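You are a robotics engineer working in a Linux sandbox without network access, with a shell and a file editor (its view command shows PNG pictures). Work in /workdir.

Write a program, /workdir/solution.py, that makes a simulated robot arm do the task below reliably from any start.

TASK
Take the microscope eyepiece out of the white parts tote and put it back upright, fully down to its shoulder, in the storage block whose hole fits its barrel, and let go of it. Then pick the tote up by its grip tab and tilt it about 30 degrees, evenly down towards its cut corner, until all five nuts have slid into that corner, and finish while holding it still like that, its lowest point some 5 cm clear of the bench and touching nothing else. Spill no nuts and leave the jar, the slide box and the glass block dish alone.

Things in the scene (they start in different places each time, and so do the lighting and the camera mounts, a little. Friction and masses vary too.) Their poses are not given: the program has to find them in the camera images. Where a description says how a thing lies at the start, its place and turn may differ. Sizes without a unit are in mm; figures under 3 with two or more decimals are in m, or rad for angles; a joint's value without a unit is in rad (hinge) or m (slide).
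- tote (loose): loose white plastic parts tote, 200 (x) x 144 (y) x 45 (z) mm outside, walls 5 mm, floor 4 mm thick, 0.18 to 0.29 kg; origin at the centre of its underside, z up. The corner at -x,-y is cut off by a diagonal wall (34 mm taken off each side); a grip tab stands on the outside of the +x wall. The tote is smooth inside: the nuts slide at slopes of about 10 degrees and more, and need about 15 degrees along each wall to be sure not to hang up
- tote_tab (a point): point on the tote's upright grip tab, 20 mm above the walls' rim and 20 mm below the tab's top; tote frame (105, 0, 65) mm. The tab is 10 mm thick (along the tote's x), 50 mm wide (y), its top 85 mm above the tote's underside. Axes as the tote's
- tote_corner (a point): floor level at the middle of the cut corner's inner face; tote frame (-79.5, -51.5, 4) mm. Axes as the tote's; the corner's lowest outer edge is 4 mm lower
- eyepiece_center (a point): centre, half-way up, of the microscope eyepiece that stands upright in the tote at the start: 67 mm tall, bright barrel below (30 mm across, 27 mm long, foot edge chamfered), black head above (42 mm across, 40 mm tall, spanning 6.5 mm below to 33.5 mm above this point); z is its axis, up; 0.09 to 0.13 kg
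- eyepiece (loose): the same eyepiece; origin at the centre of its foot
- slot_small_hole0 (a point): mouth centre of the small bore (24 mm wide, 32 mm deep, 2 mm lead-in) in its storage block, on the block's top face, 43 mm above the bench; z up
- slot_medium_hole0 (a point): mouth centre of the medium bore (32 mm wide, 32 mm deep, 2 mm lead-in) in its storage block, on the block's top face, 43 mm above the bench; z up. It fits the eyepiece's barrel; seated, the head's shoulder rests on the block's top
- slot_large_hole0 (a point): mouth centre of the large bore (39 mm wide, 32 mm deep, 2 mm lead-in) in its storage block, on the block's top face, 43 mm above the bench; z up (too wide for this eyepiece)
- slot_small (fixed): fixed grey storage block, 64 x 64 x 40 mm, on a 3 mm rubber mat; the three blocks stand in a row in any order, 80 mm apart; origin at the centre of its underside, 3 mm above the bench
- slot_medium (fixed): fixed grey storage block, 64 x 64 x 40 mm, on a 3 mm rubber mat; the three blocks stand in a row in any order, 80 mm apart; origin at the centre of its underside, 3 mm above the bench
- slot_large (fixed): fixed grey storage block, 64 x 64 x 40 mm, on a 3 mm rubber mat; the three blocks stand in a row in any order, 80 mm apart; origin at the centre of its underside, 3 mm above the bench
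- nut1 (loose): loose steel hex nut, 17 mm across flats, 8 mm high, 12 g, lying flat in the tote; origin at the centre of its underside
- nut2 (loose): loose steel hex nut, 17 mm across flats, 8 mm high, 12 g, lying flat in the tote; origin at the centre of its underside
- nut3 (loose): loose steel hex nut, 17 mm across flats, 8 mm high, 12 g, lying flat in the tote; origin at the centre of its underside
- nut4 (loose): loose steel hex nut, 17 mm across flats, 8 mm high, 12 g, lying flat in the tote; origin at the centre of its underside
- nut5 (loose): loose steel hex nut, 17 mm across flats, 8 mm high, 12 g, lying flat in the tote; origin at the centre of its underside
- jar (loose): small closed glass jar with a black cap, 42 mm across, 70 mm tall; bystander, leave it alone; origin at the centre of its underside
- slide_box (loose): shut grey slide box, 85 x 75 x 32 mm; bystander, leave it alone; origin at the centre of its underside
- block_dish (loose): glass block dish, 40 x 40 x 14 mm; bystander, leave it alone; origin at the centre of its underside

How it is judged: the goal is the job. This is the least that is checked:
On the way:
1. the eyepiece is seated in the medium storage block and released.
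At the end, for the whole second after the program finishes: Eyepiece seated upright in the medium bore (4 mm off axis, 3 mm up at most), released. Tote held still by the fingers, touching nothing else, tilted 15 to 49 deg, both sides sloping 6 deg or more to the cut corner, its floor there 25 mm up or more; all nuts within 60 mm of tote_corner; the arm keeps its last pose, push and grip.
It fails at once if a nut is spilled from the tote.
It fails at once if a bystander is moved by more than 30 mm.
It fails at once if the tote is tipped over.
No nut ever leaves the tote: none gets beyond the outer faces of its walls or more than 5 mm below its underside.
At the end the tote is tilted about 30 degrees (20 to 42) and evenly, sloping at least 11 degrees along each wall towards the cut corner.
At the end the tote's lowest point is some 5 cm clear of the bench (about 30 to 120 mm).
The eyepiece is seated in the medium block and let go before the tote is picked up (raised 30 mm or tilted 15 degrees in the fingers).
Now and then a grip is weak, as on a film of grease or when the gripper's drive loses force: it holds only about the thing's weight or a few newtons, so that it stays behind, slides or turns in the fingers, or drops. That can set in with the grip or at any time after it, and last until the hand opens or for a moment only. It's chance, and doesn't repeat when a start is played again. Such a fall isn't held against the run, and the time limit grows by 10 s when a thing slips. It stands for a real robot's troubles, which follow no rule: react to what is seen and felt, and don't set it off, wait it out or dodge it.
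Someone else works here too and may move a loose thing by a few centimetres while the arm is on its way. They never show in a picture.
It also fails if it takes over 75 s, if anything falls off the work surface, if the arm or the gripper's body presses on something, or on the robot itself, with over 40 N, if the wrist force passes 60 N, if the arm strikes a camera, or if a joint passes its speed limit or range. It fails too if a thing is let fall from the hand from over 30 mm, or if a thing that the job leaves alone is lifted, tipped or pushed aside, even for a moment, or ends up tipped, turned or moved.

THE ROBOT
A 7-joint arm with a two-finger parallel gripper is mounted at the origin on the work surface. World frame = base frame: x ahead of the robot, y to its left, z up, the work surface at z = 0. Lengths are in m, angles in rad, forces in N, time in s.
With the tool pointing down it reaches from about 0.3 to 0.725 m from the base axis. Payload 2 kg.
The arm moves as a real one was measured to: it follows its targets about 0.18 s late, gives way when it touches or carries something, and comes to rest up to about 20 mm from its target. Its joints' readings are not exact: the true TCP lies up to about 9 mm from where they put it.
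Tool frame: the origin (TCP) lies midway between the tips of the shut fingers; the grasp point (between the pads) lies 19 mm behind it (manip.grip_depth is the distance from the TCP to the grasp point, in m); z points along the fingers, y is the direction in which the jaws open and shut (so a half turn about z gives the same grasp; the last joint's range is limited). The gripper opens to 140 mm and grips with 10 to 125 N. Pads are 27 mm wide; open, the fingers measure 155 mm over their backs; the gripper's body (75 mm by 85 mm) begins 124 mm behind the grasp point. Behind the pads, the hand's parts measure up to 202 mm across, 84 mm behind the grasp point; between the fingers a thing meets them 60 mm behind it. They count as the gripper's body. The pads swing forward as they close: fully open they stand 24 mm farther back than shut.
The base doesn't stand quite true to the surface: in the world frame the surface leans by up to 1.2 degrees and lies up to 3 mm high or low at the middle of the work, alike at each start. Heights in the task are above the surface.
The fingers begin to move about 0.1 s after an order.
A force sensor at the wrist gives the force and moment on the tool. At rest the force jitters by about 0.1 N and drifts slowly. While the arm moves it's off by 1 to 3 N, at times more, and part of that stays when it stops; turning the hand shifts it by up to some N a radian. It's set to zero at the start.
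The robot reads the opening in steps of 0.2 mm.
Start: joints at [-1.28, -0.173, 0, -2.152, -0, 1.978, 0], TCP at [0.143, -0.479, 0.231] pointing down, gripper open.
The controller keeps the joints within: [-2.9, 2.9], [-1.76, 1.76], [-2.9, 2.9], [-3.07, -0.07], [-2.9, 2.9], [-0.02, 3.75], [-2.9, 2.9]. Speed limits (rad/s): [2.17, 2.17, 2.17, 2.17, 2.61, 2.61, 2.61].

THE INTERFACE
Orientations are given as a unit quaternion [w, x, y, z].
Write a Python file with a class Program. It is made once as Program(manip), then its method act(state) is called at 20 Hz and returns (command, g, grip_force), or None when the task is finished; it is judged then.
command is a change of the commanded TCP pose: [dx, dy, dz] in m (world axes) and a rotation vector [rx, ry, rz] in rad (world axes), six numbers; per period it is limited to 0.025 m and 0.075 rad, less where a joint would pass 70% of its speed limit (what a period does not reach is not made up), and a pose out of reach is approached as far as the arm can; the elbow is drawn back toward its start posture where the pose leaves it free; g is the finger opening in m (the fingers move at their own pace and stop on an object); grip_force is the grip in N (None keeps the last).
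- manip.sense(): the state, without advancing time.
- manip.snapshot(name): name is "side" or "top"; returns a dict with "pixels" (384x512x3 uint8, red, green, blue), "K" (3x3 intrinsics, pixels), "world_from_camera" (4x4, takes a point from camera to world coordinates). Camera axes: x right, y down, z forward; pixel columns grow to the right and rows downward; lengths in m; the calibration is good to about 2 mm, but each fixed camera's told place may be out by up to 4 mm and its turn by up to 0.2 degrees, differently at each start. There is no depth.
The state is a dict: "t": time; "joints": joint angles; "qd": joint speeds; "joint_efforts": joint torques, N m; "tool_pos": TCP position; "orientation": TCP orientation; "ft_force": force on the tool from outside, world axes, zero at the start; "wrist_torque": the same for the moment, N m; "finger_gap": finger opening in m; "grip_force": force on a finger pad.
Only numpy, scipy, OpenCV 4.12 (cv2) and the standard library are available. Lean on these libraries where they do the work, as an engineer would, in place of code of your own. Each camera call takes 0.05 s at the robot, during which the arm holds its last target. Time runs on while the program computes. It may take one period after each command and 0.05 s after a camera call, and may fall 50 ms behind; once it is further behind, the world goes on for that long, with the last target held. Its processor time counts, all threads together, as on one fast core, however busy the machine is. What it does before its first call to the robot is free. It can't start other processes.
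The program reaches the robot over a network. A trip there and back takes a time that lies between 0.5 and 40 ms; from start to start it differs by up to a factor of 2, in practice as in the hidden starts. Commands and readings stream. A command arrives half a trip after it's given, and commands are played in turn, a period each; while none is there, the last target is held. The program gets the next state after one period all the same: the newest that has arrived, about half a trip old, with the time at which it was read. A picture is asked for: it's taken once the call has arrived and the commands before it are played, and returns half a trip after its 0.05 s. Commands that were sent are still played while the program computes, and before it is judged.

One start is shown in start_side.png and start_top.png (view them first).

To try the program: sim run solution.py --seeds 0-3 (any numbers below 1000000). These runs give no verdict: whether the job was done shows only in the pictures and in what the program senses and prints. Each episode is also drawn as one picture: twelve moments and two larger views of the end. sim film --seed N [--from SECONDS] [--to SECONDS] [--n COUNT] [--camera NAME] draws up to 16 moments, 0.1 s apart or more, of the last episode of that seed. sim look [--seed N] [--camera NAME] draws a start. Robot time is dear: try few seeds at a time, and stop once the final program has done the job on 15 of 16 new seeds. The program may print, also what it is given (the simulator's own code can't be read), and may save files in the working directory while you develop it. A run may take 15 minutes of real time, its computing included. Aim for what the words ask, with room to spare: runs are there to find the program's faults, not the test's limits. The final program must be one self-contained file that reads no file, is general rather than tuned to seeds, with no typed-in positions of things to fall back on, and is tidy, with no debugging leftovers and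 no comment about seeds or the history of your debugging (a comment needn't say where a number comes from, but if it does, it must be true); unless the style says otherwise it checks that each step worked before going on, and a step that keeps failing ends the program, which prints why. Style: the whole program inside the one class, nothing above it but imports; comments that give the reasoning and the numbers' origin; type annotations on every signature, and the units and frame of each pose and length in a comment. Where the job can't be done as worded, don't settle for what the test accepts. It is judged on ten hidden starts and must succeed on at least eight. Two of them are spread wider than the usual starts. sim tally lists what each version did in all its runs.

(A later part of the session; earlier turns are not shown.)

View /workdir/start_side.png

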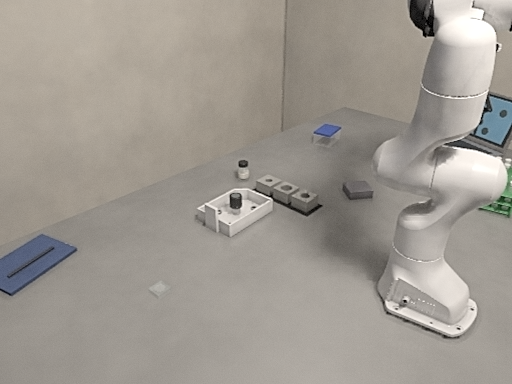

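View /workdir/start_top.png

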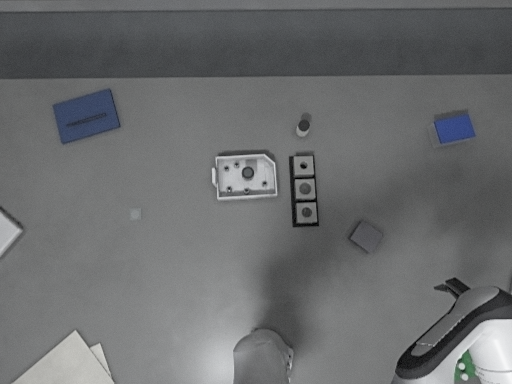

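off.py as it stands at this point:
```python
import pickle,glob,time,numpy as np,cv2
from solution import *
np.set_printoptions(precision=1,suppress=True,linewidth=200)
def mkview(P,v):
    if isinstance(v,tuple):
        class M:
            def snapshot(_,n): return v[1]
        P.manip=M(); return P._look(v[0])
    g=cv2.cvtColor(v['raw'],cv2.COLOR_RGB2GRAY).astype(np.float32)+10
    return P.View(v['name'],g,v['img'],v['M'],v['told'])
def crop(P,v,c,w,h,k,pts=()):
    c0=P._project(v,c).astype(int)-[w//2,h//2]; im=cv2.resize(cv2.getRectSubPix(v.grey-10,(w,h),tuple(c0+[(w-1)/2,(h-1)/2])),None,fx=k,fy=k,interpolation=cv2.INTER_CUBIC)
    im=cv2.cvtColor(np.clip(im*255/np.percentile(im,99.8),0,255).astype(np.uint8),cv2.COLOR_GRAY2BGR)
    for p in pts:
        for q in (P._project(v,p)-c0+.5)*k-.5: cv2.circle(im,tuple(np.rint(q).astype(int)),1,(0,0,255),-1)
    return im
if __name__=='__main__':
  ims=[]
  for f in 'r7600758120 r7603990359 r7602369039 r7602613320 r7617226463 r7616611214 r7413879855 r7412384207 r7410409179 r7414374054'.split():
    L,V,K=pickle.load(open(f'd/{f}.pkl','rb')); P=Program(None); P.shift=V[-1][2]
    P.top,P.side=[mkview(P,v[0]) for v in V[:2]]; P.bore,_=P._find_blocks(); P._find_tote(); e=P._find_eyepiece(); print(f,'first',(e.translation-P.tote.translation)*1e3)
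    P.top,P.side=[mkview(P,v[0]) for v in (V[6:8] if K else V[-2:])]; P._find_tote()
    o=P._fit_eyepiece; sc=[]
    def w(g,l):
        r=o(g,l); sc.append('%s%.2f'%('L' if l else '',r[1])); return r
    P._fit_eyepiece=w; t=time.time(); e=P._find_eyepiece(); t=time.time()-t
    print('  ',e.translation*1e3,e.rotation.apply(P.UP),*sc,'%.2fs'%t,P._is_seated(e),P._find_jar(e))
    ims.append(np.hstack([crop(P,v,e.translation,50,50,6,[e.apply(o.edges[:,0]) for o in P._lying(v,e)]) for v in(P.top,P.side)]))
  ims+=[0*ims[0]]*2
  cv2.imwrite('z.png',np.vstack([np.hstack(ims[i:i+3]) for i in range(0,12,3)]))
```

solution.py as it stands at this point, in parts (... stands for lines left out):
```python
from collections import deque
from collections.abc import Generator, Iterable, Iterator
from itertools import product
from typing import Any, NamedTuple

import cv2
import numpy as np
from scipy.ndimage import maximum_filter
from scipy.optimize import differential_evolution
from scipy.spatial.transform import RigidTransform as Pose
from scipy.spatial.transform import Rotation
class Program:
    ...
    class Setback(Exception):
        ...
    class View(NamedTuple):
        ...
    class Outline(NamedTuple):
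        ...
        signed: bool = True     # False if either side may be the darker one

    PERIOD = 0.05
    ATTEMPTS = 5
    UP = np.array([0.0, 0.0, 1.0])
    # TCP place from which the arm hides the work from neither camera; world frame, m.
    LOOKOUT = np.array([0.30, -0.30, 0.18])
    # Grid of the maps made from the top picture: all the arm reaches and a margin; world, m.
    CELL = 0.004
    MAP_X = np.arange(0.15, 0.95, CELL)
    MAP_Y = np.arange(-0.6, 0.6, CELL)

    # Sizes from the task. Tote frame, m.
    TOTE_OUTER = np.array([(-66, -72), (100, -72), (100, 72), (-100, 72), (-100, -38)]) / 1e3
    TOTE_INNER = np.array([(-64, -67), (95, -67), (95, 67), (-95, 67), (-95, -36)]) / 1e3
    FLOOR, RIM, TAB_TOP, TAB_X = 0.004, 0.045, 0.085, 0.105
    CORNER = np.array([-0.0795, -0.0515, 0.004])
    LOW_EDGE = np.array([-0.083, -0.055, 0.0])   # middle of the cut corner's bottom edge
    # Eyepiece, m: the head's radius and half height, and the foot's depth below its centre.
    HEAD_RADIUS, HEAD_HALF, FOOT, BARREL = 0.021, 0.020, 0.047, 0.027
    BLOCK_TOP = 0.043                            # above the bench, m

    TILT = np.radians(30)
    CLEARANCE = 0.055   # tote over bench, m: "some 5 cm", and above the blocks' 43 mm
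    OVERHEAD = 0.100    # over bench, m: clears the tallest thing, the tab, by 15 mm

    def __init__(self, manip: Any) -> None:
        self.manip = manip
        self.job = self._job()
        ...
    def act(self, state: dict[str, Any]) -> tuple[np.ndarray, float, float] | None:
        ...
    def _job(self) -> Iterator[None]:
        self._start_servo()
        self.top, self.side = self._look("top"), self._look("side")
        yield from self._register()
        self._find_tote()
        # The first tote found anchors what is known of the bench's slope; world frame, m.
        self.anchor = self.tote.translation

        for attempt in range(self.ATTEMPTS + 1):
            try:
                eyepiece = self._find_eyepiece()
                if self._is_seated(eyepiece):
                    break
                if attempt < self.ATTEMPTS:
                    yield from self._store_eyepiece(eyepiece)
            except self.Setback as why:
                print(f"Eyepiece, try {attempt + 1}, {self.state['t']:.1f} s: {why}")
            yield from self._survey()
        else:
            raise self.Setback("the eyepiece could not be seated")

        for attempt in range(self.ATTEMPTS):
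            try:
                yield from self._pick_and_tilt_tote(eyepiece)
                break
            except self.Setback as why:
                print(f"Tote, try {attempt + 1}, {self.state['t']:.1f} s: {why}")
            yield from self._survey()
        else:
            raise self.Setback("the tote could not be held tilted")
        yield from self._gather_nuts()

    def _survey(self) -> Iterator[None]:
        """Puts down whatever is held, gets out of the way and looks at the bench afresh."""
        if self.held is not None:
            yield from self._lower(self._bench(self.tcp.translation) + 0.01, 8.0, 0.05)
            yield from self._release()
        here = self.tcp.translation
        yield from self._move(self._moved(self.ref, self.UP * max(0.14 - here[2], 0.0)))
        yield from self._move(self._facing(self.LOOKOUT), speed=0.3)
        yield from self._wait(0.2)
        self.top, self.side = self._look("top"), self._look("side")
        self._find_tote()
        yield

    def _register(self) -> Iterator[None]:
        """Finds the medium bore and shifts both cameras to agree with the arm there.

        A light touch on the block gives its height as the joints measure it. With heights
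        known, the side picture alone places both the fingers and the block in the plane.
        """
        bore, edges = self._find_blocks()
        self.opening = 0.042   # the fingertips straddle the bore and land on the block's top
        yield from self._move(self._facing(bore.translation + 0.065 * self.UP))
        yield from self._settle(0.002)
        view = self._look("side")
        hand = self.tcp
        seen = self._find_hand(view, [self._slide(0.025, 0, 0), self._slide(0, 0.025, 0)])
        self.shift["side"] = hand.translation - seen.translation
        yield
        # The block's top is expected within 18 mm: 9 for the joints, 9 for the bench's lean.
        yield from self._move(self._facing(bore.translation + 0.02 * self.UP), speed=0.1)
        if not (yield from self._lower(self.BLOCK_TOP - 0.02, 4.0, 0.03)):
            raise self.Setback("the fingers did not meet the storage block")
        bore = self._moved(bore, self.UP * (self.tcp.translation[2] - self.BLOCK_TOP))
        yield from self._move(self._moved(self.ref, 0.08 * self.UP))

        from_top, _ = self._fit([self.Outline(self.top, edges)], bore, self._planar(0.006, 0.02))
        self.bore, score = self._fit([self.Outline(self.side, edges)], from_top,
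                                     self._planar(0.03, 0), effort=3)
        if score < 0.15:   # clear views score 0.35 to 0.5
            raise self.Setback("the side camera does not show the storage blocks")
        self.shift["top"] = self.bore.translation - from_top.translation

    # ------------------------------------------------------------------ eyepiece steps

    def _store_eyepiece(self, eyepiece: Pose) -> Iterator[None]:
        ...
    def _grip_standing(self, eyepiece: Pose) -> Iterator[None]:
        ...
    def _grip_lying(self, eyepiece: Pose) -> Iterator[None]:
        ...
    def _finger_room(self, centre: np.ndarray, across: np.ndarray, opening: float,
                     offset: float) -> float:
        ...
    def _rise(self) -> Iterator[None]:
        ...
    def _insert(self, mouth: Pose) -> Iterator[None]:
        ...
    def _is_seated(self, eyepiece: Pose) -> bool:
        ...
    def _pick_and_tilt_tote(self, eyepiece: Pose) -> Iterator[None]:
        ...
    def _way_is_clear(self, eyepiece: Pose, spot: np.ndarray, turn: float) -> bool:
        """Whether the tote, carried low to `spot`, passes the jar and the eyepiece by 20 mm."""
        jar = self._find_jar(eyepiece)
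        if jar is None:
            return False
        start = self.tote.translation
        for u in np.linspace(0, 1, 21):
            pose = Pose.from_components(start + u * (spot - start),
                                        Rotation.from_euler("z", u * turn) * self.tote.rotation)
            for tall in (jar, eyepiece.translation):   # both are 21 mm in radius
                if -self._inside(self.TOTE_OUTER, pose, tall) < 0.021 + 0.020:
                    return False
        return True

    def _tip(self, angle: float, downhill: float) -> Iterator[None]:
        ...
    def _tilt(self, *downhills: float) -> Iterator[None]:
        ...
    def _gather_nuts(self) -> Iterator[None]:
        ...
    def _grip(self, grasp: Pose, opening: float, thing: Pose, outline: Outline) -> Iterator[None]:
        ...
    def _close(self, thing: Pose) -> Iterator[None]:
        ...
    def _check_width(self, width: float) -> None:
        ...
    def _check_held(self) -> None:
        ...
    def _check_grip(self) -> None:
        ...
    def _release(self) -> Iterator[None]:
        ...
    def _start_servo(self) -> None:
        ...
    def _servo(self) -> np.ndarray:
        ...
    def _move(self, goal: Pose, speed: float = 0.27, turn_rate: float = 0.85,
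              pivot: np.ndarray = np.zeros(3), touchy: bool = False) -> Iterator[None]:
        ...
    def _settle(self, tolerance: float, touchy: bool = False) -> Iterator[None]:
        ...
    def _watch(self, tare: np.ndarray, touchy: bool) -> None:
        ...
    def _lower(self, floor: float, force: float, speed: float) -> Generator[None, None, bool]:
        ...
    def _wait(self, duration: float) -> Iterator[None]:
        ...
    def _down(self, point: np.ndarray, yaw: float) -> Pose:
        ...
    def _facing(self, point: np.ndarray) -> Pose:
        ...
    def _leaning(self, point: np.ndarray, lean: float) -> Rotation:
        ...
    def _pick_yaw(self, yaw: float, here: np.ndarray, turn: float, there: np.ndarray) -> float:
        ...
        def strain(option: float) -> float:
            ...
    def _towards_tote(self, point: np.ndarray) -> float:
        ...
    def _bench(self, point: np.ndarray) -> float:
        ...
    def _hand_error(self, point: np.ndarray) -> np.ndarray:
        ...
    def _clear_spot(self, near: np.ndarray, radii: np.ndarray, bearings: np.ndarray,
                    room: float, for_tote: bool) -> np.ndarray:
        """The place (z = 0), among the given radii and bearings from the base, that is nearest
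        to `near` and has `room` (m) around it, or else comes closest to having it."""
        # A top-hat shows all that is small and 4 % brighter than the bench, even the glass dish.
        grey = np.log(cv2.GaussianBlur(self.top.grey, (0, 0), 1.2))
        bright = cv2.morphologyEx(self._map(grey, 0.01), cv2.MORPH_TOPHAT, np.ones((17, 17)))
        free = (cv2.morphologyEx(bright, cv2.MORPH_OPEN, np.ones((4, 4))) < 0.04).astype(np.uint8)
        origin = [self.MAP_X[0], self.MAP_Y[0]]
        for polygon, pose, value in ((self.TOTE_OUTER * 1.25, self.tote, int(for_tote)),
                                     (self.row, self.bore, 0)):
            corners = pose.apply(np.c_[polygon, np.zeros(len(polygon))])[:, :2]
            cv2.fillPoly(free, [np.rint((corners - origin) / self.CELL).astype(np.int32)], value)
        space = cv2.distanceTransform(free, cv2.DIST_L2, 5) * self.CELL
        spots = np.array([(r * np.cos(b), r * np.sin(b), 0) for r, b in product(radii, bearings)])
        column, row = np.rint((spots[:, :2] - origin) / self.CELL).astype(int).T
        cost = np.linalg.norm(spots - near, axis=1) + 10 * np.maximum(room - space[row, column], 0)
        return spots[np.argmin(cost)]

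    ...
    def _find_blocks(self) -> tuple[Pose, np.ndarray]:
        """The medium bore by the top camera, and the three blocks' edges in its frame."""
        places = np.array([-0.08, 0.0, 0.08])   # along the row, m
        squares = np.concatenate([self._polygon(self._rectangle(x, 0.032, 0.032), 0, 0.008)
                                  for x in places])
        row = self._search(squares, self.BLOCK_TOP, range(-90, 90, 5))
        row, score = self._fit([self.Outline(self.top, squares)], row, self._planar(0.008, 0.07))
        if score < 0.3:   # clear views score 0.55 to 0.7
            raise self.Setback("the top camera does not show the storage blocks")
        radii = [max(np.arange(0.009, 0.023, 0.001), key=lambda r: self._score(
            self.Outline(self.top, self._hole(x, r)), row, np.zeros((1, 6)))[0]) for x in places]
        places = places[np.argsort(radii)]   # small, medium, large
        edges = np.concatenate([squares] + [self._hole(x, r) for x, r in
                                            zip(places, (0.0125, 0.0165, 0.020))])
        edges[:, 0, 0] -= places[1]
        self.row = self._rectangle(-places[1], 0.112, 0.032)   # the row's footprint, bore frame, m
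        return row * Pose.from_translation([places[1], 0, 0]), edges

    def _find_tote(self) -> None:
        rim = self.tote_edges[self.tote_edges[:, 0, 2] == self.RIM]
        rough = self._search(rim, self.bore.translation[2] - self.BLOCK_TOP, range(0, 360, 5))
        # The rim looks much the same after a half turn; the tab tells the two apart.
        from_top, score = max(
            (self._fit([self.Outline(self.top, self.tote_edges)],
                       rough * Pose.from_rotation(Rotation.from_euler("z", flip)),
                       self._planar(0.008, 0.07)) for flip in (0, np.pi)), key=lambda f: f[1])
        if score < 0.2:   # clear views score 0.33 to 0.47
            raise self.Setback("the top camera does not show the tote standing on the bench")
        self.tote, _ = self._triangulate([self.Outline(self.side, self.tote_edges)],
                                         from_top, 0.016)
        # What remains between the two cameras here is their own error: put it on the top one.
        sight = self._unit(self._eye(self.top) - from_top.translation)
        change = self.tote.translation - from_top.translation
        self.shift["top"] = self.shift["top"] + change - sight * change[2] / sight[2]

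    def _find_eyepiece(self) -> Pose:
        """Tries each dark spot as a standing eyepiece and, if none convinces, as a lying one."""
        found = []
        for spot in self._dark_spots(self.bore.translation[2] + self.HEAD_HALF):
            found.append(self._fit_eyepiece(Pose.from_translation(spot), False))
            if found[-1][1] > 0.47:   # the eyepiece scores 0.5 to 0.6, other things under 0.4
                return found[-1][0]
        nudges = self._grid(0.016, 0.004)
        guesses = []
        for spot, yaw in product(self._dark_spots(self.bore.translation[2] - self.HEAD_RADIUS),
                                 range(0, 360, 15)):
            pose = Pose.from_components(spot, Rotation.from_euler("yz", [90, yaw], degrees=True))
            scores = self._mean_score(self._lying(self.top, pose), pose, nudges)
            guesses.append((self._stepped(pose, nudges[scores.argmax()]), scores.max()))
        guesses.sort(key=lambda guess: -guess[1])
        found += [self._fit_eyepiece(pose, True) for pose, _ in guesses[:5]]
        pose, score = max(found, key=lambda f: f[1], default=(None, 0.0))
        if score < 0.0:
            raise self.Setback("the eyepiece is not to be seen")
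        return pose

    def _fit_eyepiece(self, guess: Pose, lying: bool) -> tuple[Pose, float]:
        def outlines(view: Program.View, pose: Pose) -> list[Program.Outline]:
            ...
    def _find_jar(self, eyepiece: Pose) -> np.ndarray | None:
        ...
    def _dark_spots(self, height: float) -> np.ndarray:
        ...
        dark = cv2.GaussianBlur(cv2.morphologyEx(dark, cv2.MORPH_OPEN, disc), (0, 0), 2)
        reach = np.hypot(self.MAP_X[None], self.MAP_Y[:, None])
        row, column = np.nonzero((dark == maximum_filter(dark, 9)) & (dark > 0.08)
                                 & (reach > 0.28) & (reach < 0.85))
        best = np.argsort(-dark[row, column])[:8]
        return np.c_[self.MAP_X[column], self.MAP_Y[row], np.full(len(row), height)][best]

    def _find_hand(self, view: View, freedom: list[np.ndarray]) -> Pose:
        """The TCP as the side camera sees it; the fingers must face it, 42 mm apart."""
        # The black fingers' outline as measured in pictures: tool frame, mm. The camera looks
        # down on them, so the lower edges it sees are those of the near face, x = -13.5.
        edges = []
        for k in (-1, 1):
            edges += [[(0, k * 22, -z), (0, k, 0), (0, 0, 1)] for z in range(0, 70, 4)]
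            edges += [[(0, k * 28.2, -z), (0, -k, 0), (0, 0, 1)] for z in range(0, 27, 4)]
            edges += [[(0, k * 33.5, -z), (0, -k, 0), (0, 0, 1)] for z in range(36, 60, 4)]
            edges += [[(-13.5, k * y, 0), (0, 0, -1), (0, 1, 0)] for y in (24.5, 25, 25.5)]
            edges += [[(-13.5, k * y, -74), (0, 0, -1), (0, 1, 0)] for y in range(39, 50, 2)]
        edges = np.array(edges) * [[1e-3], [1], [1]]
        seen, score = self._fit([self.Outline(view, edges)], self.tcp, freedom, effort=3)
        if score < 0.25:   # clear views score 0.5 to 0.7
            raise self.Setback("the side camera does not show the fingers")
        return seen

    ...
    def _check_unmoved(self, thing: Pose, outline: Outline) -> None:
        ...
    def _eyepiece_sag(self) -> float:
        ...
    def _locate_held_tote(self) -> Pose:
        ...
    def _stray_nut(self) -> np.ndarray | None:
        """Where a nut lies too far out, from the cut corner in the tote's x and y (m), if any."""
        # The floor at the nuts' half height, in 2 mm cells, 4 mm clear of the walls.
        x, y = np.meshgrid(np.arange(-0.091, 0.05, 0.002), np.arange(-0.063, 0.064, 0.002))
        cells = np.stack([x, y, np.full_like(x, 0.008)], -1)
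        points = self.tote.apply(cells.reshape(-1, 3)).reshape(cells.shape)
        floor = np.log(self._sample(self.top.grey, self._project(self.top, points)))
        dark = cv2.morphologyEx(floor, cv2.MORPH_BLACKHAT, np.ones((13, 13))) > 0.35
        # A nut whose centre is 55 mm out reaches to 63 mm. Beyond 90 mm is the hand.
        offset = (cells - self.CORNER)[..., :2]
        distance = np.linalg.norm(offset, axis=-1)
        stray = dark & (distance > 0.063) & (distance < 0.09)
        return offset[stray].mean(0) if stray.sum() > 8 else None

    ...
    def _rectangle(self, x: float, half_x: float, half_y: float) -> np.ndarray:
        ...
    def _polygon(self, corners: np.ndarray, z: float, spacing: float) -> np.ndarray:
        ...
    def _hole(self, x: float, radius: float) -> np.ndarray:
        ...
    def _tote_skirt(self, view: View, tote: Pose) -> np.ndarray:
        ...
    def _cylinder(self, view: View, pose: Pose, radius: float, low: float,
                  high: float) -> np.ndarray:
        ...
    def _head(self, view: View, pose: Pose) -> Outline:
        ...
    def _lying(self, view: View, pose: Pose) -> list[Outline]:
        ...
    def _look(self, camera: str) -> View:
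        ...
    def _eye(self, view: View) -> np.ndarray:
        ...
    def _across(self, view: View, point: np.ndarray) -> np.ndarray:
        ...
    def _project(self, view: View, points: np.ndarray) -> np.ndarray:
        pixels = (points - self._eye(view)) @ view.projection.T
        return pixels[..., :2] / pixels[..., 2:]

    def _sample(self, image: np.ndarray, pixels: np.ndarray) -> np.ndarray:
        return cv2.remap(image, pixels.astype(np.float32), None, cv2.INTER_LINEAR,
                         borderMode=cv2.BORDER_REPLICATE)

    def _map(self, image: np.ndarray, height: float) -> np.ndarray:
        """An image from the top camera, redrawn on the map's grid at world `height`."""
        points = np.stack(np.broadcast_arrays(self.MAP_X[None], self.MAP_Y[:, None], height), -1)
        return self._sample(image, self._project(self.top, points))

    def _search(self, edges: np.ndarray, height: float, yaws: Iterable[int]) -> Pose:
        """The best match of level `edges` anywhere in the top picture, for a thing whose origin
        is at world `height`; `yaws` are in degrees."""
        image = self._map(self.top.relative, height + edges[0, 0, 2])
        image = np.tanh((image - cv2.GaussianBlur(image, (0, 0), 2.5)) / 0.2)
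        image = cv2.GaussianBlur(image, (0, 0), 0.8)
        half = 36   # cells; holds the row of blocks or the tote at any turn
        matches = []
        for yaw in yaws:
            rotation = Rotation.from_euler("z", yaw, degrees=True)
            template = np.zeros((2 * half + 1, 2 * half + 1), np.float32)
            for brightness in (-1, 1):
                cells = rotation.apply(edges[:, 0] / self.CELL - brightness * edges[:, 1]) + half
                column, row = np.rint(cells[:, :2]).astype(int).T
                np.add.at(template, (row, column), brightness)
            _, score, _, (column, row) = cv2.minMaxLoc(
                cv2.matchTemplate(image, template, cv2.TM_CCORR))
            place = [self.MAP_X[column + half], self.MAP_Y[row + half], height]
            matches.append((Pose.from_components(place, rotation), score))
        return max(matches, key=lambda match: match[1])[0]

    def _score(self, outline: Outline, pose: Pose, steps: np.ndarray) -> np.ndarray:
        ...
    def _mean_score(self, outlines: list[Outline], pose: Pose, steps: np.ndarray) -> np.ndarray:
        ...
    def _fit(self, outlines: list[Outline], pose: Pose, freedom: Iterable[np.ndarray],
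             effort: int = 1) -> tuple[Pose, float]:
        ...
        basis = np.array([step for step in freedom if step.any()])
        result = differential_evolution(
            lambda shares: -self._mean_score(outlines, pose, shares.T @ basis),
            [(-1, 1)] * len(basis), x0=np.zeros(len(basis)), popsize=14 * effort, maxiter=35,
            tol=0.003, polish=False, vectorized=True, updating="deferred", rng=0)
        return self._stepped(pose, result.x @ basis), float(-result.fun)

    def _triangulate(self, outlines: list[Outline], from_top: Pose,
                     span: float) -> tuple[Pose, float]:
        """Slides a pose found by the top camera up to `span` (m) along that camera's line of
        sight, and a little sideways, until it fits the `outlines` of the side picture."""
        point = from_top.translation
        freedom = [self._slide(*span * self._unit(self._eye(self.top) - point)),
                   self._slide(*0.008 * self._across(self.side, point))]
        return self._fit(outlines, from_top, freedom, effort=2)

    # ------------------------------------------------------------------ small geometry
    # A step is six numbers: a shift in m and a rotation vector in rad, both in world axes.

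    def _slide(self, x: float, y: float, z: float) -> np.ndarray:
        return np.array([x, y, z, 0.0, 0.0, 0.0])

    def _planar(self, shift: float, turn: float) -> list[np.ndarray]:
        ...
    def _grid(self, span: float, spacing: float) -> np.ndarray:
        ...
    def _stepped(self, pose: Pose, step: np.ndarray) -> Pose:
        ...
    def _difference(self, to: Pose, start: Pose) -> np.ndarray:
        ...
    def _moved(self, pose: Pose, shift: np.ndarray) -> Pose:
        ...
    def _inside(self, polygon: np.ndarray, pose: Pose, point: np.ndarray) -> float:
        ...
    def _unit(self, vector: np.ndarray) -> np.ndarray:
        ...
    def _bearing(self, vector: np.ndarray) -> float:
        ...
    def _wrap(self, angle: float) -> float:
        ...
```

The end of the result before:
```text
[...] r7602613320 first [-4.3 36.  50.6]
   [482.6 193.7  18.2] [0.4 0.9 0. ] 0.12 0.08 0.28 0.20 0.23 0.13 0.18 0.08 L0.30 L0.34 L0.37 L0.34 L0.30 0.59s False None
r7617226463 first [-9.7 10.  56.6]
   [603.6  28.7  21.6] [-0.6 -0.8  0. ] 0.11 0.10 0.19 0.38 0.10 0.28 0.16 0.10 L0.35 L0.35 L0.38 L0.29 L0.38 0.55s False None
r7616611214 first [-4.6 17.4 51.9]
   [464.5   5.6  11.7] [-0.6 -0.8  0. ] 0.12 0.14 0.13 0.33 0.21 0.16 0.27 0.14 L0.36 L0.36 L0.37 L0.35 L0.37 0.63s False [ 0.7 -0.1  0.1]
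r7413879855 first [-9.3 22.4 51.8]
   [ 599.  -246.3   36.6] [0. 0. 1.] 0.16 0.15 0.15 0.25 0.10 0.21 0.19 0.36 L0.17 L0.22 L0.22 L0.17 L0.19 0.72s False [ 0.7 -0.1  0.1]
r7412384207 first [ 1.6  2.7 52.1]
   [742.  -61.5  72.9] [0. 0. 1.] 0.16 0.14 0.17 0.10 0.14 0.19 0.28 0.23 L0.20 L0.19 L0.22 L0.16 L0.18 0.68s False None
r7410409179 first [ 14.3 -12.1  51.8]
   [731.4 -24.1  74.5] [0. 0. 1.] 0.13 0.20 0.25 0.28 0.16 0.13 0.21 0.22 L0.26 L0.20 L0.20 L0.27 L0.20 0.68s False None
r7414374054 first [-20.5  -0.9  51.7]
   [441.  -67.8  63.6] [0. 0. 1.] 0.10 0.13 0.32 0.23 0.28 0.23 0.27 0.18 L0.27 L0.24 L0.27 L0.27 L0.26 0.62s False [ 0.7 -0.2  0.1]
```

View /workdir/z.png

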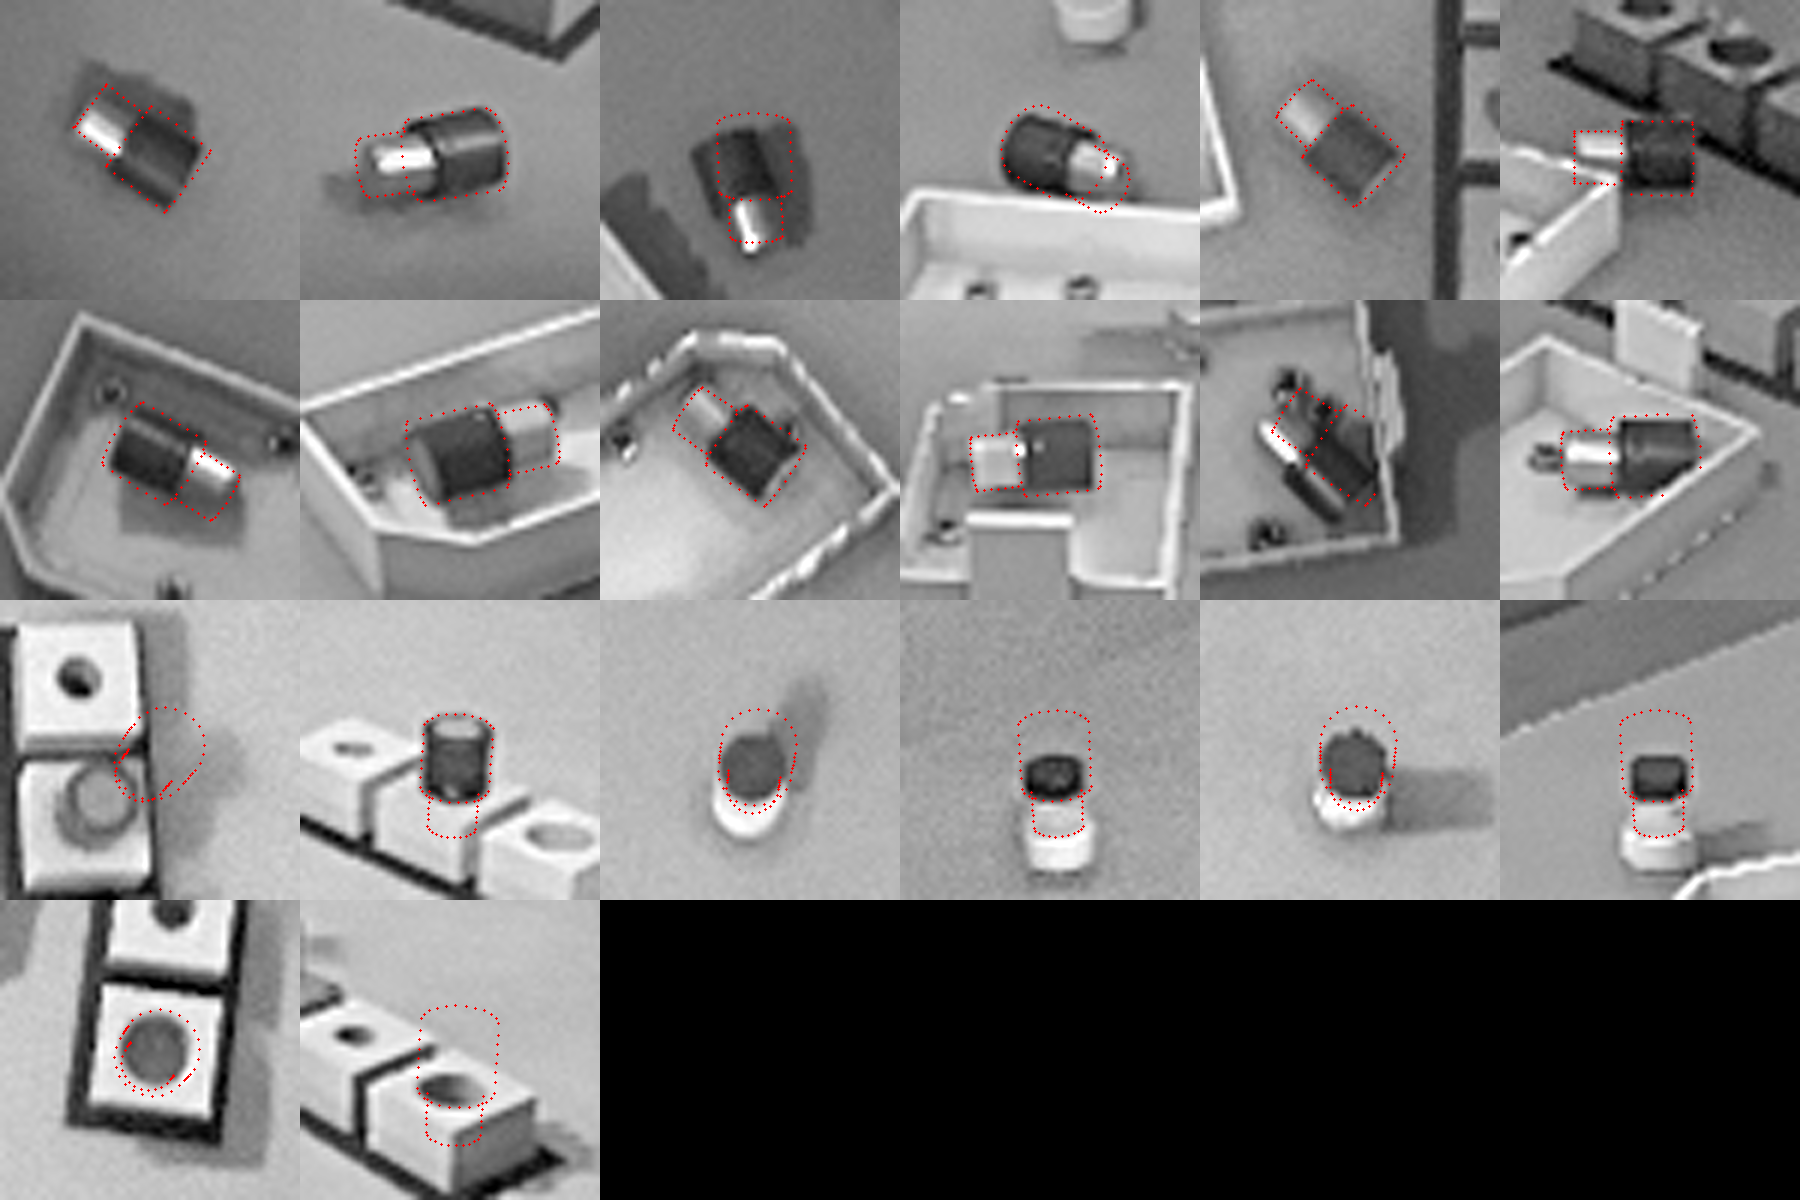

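```bash
cd /workdir; python3 - <<'E'
s=open('solution.py').read()
a=s.index("    def _find_eyepiece"); b=s.index("    def _find_hand")
s=s[:a]+'''    def _find_jar(self) -> np.ndarray | None:
        """The centre of the jar's black cap (35 x 14 mm in the pictures), if it is seen."""
        def cap(view: Program.View, pose: Pose) -> list[Program.Outline]:
            return [self.Outline(view, self._cylinder(view, pose, 0.0175, -0.007, 0.007))]

        guesses = [Pose.from_translation(spot) for spot in self._dark_spots(0.063)
                   if self._inside(self.TOTE_OUTER, self.tote, spot) < 0
                   and self._inside(self.row, self.bore, spot) < 0]
        pose, score = self._best(guesses, cap, 0)
        return pose.translation if score > 0.35 else None   # the cap scores about 0.5

    def _find_eyepiece(self) -> Pose:
        """Looks for it standing, in a bore or on something, and failing that, lying."""
        def places(height: float) -> list[np.ndarray]:
            spots = [spot for spot in self._dark_spots(height)
                     if self.jar is None or np.linalg.norm((spot - self.jar)[:2]) > 0.035]
            return spots + list(self.bores + height * self.UP)

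        standing = places(self.FOOT) + list(self.bores + self.HEAD_HALF * self.UP)
        found = self._best([Pose.from_translation(place) for place in standing],
                           lambda view, pose: [self._head(view, pose)], 0)
        # Standing it scores 0.4 to 0.6, lying about 0.35; other things stay under 0.28.
        if found[1] < 0.38:
            guesses = [Pose.from_components(place, Rotation.from_euler("yz", [np.pi / 2, yaw]))
                       for place, yaw in product(places(self.HEAD_RADIUS),
                                                 np.radians(range(0, 360, 20)))]
            found = max(found, self._best(guesses, self._lying, 0.25), key=lambda f: f[1])
        if found[1] < 0.28:
            raise self.Setback("the eyepiece is not to be seen")
        return found[0]

    def _best(self, guesses: list[Pose], outlines: Callable[[View, Pose], list[Outline]],
              turn: float) -> tuple[Pose, float]:
        """The best fit to both pictures within 20 mm, and a yaw of `turn`, of any guess."""
        def both(pose: Pose) -> list[Program.Outline]:
            return outlines(self.top, pose) + outlines(self.side, pose)

        nudges, rough = self._grid(0.02, 0.004), []
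        for guess in guesses:
            scores = self._mean_score(both(guess), guess, nudges)
            rough.append((self._stepped(guess, nudges[scores.argmax()]), scores.max()))
        rough.sort(key=lambda r: -r[1])
        fits = [self._fit(both(pose), pose, self._planar(0.005, turn)) for pose, _ in rough[:4]]
        return max(fits, key=lambda f: f[1], default=(Pose.identity(), 0.0))

    def _dark_spots(self, height: float) -> list[np.ndarray]:
        """Each picture's darkest spots 28 to 68 mm wide, taken to lie `height` (m) above the
        bench or, within the tote, above its floor."""
        level = self.bore.translation[2] - self.BLOCK_TOP + height
        disc = cv2.getStructuringElement(cv2.MORPH_ELLIPSE, (7, 7))
        reach = np.hypot(self.MAP_X[None], self.MAP_Y[:, None])
        spots = []
        for view in (self.top, self.side):
            image = cv2.GaussianBlur(self._map(view, view.relative, level), (0, 0), 1)
            dark = cv2.morphologyEx(image, cv2.MORPH_BLACKHAT, np.ones((17, 17)))
            dark = cv2.GaussianBlur(cv2.morphologyEx(dark, cv2.MORPH_OPEN, disc), (0, 0), 3)
            row, column = np.nonzero((dark == maximum_filter(dark, 9)) & (dark > 0.08)
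                                     & (reach > 0.28) & (reach < 0.9))
            for k in np.argsort(-dark[row, column])[:7]:
                spot = np.array([self.MAP_X[column[k]], self.MAP_Y[row[k]], level])
                in_tote = self._inside(self.TOTE_OUTER, self.tote, spot) > 0
                spot[2] = height + (self.tote.translation[2] + self.FLOOR if in_tote
                                    else self._bench(spot))
                spots.append(spot)
        return spots

'''+s[b:]
a=s.index("    def _triangulate"); b=s.index("    # ------------------------------------------------------------------ small geometry")
s=s[:a]+s[b:]
def rep(x,y):
    global s
    assert s.count(x)==1,x
    s=s.replace(x,y)
rep('''        self.tote, _ = self._triangulate([self.Outline(self.side, self.tote_edges)],
                                         from_top, 0.016)
        # What remains between the two cameras here is their own error: put it on the top one.
        sight = self._unit(self._eye(self.top) - from_top.translation)
''','''        # The side picture says where along the top camera's line of sight it stands. What
        # then remains between the two cameras is their own error: put it on the top one.
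        sight = self._unit(self._eye(self.top) - from_top.translation)
        across = self._across(self.side, from_top.translation)
        self.tote, _ = self._fit([self.Outline(self.side, self.tote_edges)], from_top,
                                 [self._slide(*0.016 * sight), self._slide(*0.008 * across)], 2)
''')
rep("import Generator,","import Callable, Generator,")
rep('''    def _map(self, image: np.ndarray, height: float) -> np.ndarray:
        """An image from the top camera, redrawn''','''    def _map(self, view: View, image: np.ndarray, height: float) -> np.ndarray:
        """An image of `view`, redrawn''')
rep("self._project(self.top, points))\n\n    def _search","self._project(view, points))\n\n    def _search")
rep("self._map(self.top.relative, height +","self._map(self.top, self.top.relative, height +")
rep('''        grey = np.log(cv2.GaussianBlur(self.top.grey, (0, 0), 1.2))
        bright = cv2.morphologyEx(self._map(grey, 0.01), cv2''','''        grey = self._map(self.top, np.log(cv2.GaussianBlur(self.top.grey, (0, 0), 1.2)), 0.01)
        bright = cv2.morphologyEx(grey, cv2''')
rep('''        self.anchor = self.tote.translation
''','''        self.anchor = self.tote.translation
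        self.jar = self._find_jar()
''')
rep('''        self._find_tote()
        yield
''','''        self._find_tote()
        self.jar = self._find_jar()
        yield
''')
rep('''        jar = self._find_jar(eyepiece)
        if jar is None:''','''        if self.jar is None:''')
rep("for tall in (jar,","for tall in (self.jar,")
rep('''        self.shift["top"] = self.bore.translation - from_top.translation
''','''        self.shift["top"] = self.bore.translation - from_top.translation
        middle = self.row[:, 0].mean()
        self.bores = self.bore.apply([(middle + x, 0, 0) for x in self.BLOCK_PLACES])
''')
rep('''        places = np.array([-0.08, 0.0, 0.08])   # along the row, m
''','''        places = self.BLOCK_PLACES
''')
rep('''# above the bench, m
''','''# above the bench, m
    BLOCK_PLACES = np.array([-0.08, 0.0, 0.08])  # along the row from its middle, m
''')
rep("# Grid of the maps made from the top picture","# Grid of the maps made from the pictures")
open('solution.py','w').write(s)
s=open('off.py').read()
a=s.index("    P.top,P.side=[mkview(P,v[0]) for v in V[:2]]"); b=s.index("    ims.append")
s=s[:a]+'''    P.top,P.side=[mkview(P,v[0]) for v in V[:2]]; P.bore,_=P._find_blocks(); P.bores=P.bore.apply([(P.row[:,0].mean()+x,0,0) for x in P.BLOCK_PLACES]); P._find_tote(); P.anchor=P.tote.translation
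    o=P._fit; sc=[]
    def w(*a,**k):
        r=o(*a,**k); sc.append('%.2f'%r[1]); return r
    P._fit=w; P.jar=P._find_jar(); e=P._find_eyepiece(); print(f,'first',(e.translation-P.tote.translation)*1e3,P.jar*1e3,*sc)
    P.top,P.side=[mkview(P,v[0]) for v in (V[6:8] if K else V[-2:])]; P._find_tote(); sc.clear(); t=time.time();P.jar=P._find_jar()
    try: e=P._find_eyepiece()
    except P.Setback: print('NOT FOUND')
    print('  ',e.translation*1e3,e.rotation.apply(P.UP),*sc,'%.2fs'%(time.time()-t),P._is_seated(e),P.jar*1e3)
'''+s[b:]
open('off.py','w').write(s)
E
python3 off.py
```

View /workdir/z.png

```text
r7600758120 first [-19.3  29.6  51. ] [ 656.8 -169.2   61.5] 0.54 0.54 0.19 0.15 0.53 0.53 0.21 0.15
   [317.8 -64.6  19.5] [-0.5 -0.9 -0. ] 0.51 0.51 0.16 0.15 0.21 0.16 0.23 0.17 0.34 0.34 0.34 0.34 0.98s False [ 656.5 -169.3   61.5]
r7603990359 first [ 7.6 15.9 51. ] [725.  -25.9  61.1] 0.54 0.54 0.18 0.18 0.52 0.52 0.19 0.14
   [618.4 103.4  15.2] [1.  0.2 0. ] 0.54 0.33 0.19 0.15 0.24 0.23 0.20 0.18 0.36 0.36 0.36 0.36 1.05s False [724.9 -26.   61.2]
r7602369039 first [ 16.8 -14.   51. ] [706.6  21.5  59.9] 0.54 0.54 0.19 0.14 0.59 0.59 0.22 0.19
   [576.4 -46.   18. ] [-0.6 -0.8  0. ] 0.54 0.22 0.20 0.20 0.21 0.18 0.19 0.16 0.32 0.31 0.27 0.26 1.11s False [706.8  21.7  59.9]
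r7602613320 first [-4.4 36.3 51. ] [685.4 -26.7  58.6] 0.51 0.23 0.15 0.16 0.57 0.57 0.20 0.17
   [482.6 194.3  16.9] [ 0.3  1.  -0. ] 0.52 0.24 0.24 0.24 0.25 0.21 0.17 0.16 0.37 0.37 0.34 0.37 1.04s False [685.1 -26.7  58.6]
r7617226463 first [-8.9  9.7 51. ] [ 663.2 -149.9   61.3] 0.53 0.53 0.20 0.20 0.53 0.53 0.22 0.17
   [605.   28.   18.8] [-0.6 -0.8  0. ] 0.54 0.21 0.17 0.15 0.28 0.24 0.28 0.20 0.38 0.38 0.38 0.38 1.10s False [ 663.3 -150.2   61.3]
r7616611214 first [-3.8 17.7 51. ] [ 731.7 -133.4   61.8] 0.52 0.53 0.31 0.29 0.50 0.50 0.21 0.23
   [451.4  18.7  20.7] [-0.8 -0.6  0. ] 0.53 0.54 0.32 0.28 0.27 0.20 0.26 0.21 0.41 0.41 0.38 0.36 1.10s False [ 732.1 -133.9   61.8]
r7413879855 first [-8.9 22.5 51. ] [ 741.6 -118.3   61.6] 0.54 0.54 0.19 0.15 0.54 0.54 0.20 0.16
   [ 562.6 -203.1   63. ] [0. 0. 1.] 0.54 0.54 0.18 0.16 0.43 0.34 0.22 0.20 0.11s True [ 741.8 -118.1   61.6]
r7412384207 first [ 2.1  2.4 51. ] [742.7 -60.1  57.8] 0.54 0.54 0.20 0.16 0.57 0.57 0.24 0.19
   [ 416.7 -190.9   63. ] [0. 0. 1.] 0.54 0.54 0.23 0.18 0.50 0.37 0.37 0.29 0.11s True [742.6 -60.   57.8]
r7410409179 first [ 15.1 -11.4  51. ] [730.6 -23.5  59.6] 0.56 0.56 0.20 0.20 0.53 0.53 0.25 0.22
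   [ 355.3 -147.1   20.2] [-0.5  0.9  0. ] 0.56 0.56 0.24 0.20 0.25 0.26 0.21 0.19 0.28 0.28 0.26 0.27 1.01s False [730.6 -23.5  59.6]
r7414374054 first [-19.9  -1.   51. ] [ 710.6 -156.    64.7] 0.57 0.28 0.17 0.16 0.59 0.59 0.31 0.24
   [604.4 -87.7  63. ] [0. 0. 1.] 0.58 0.28 0.29 0.28 0.49 0.31 0.31 0.29 0.12s True [ 710.7 -155.7   64.7]
```

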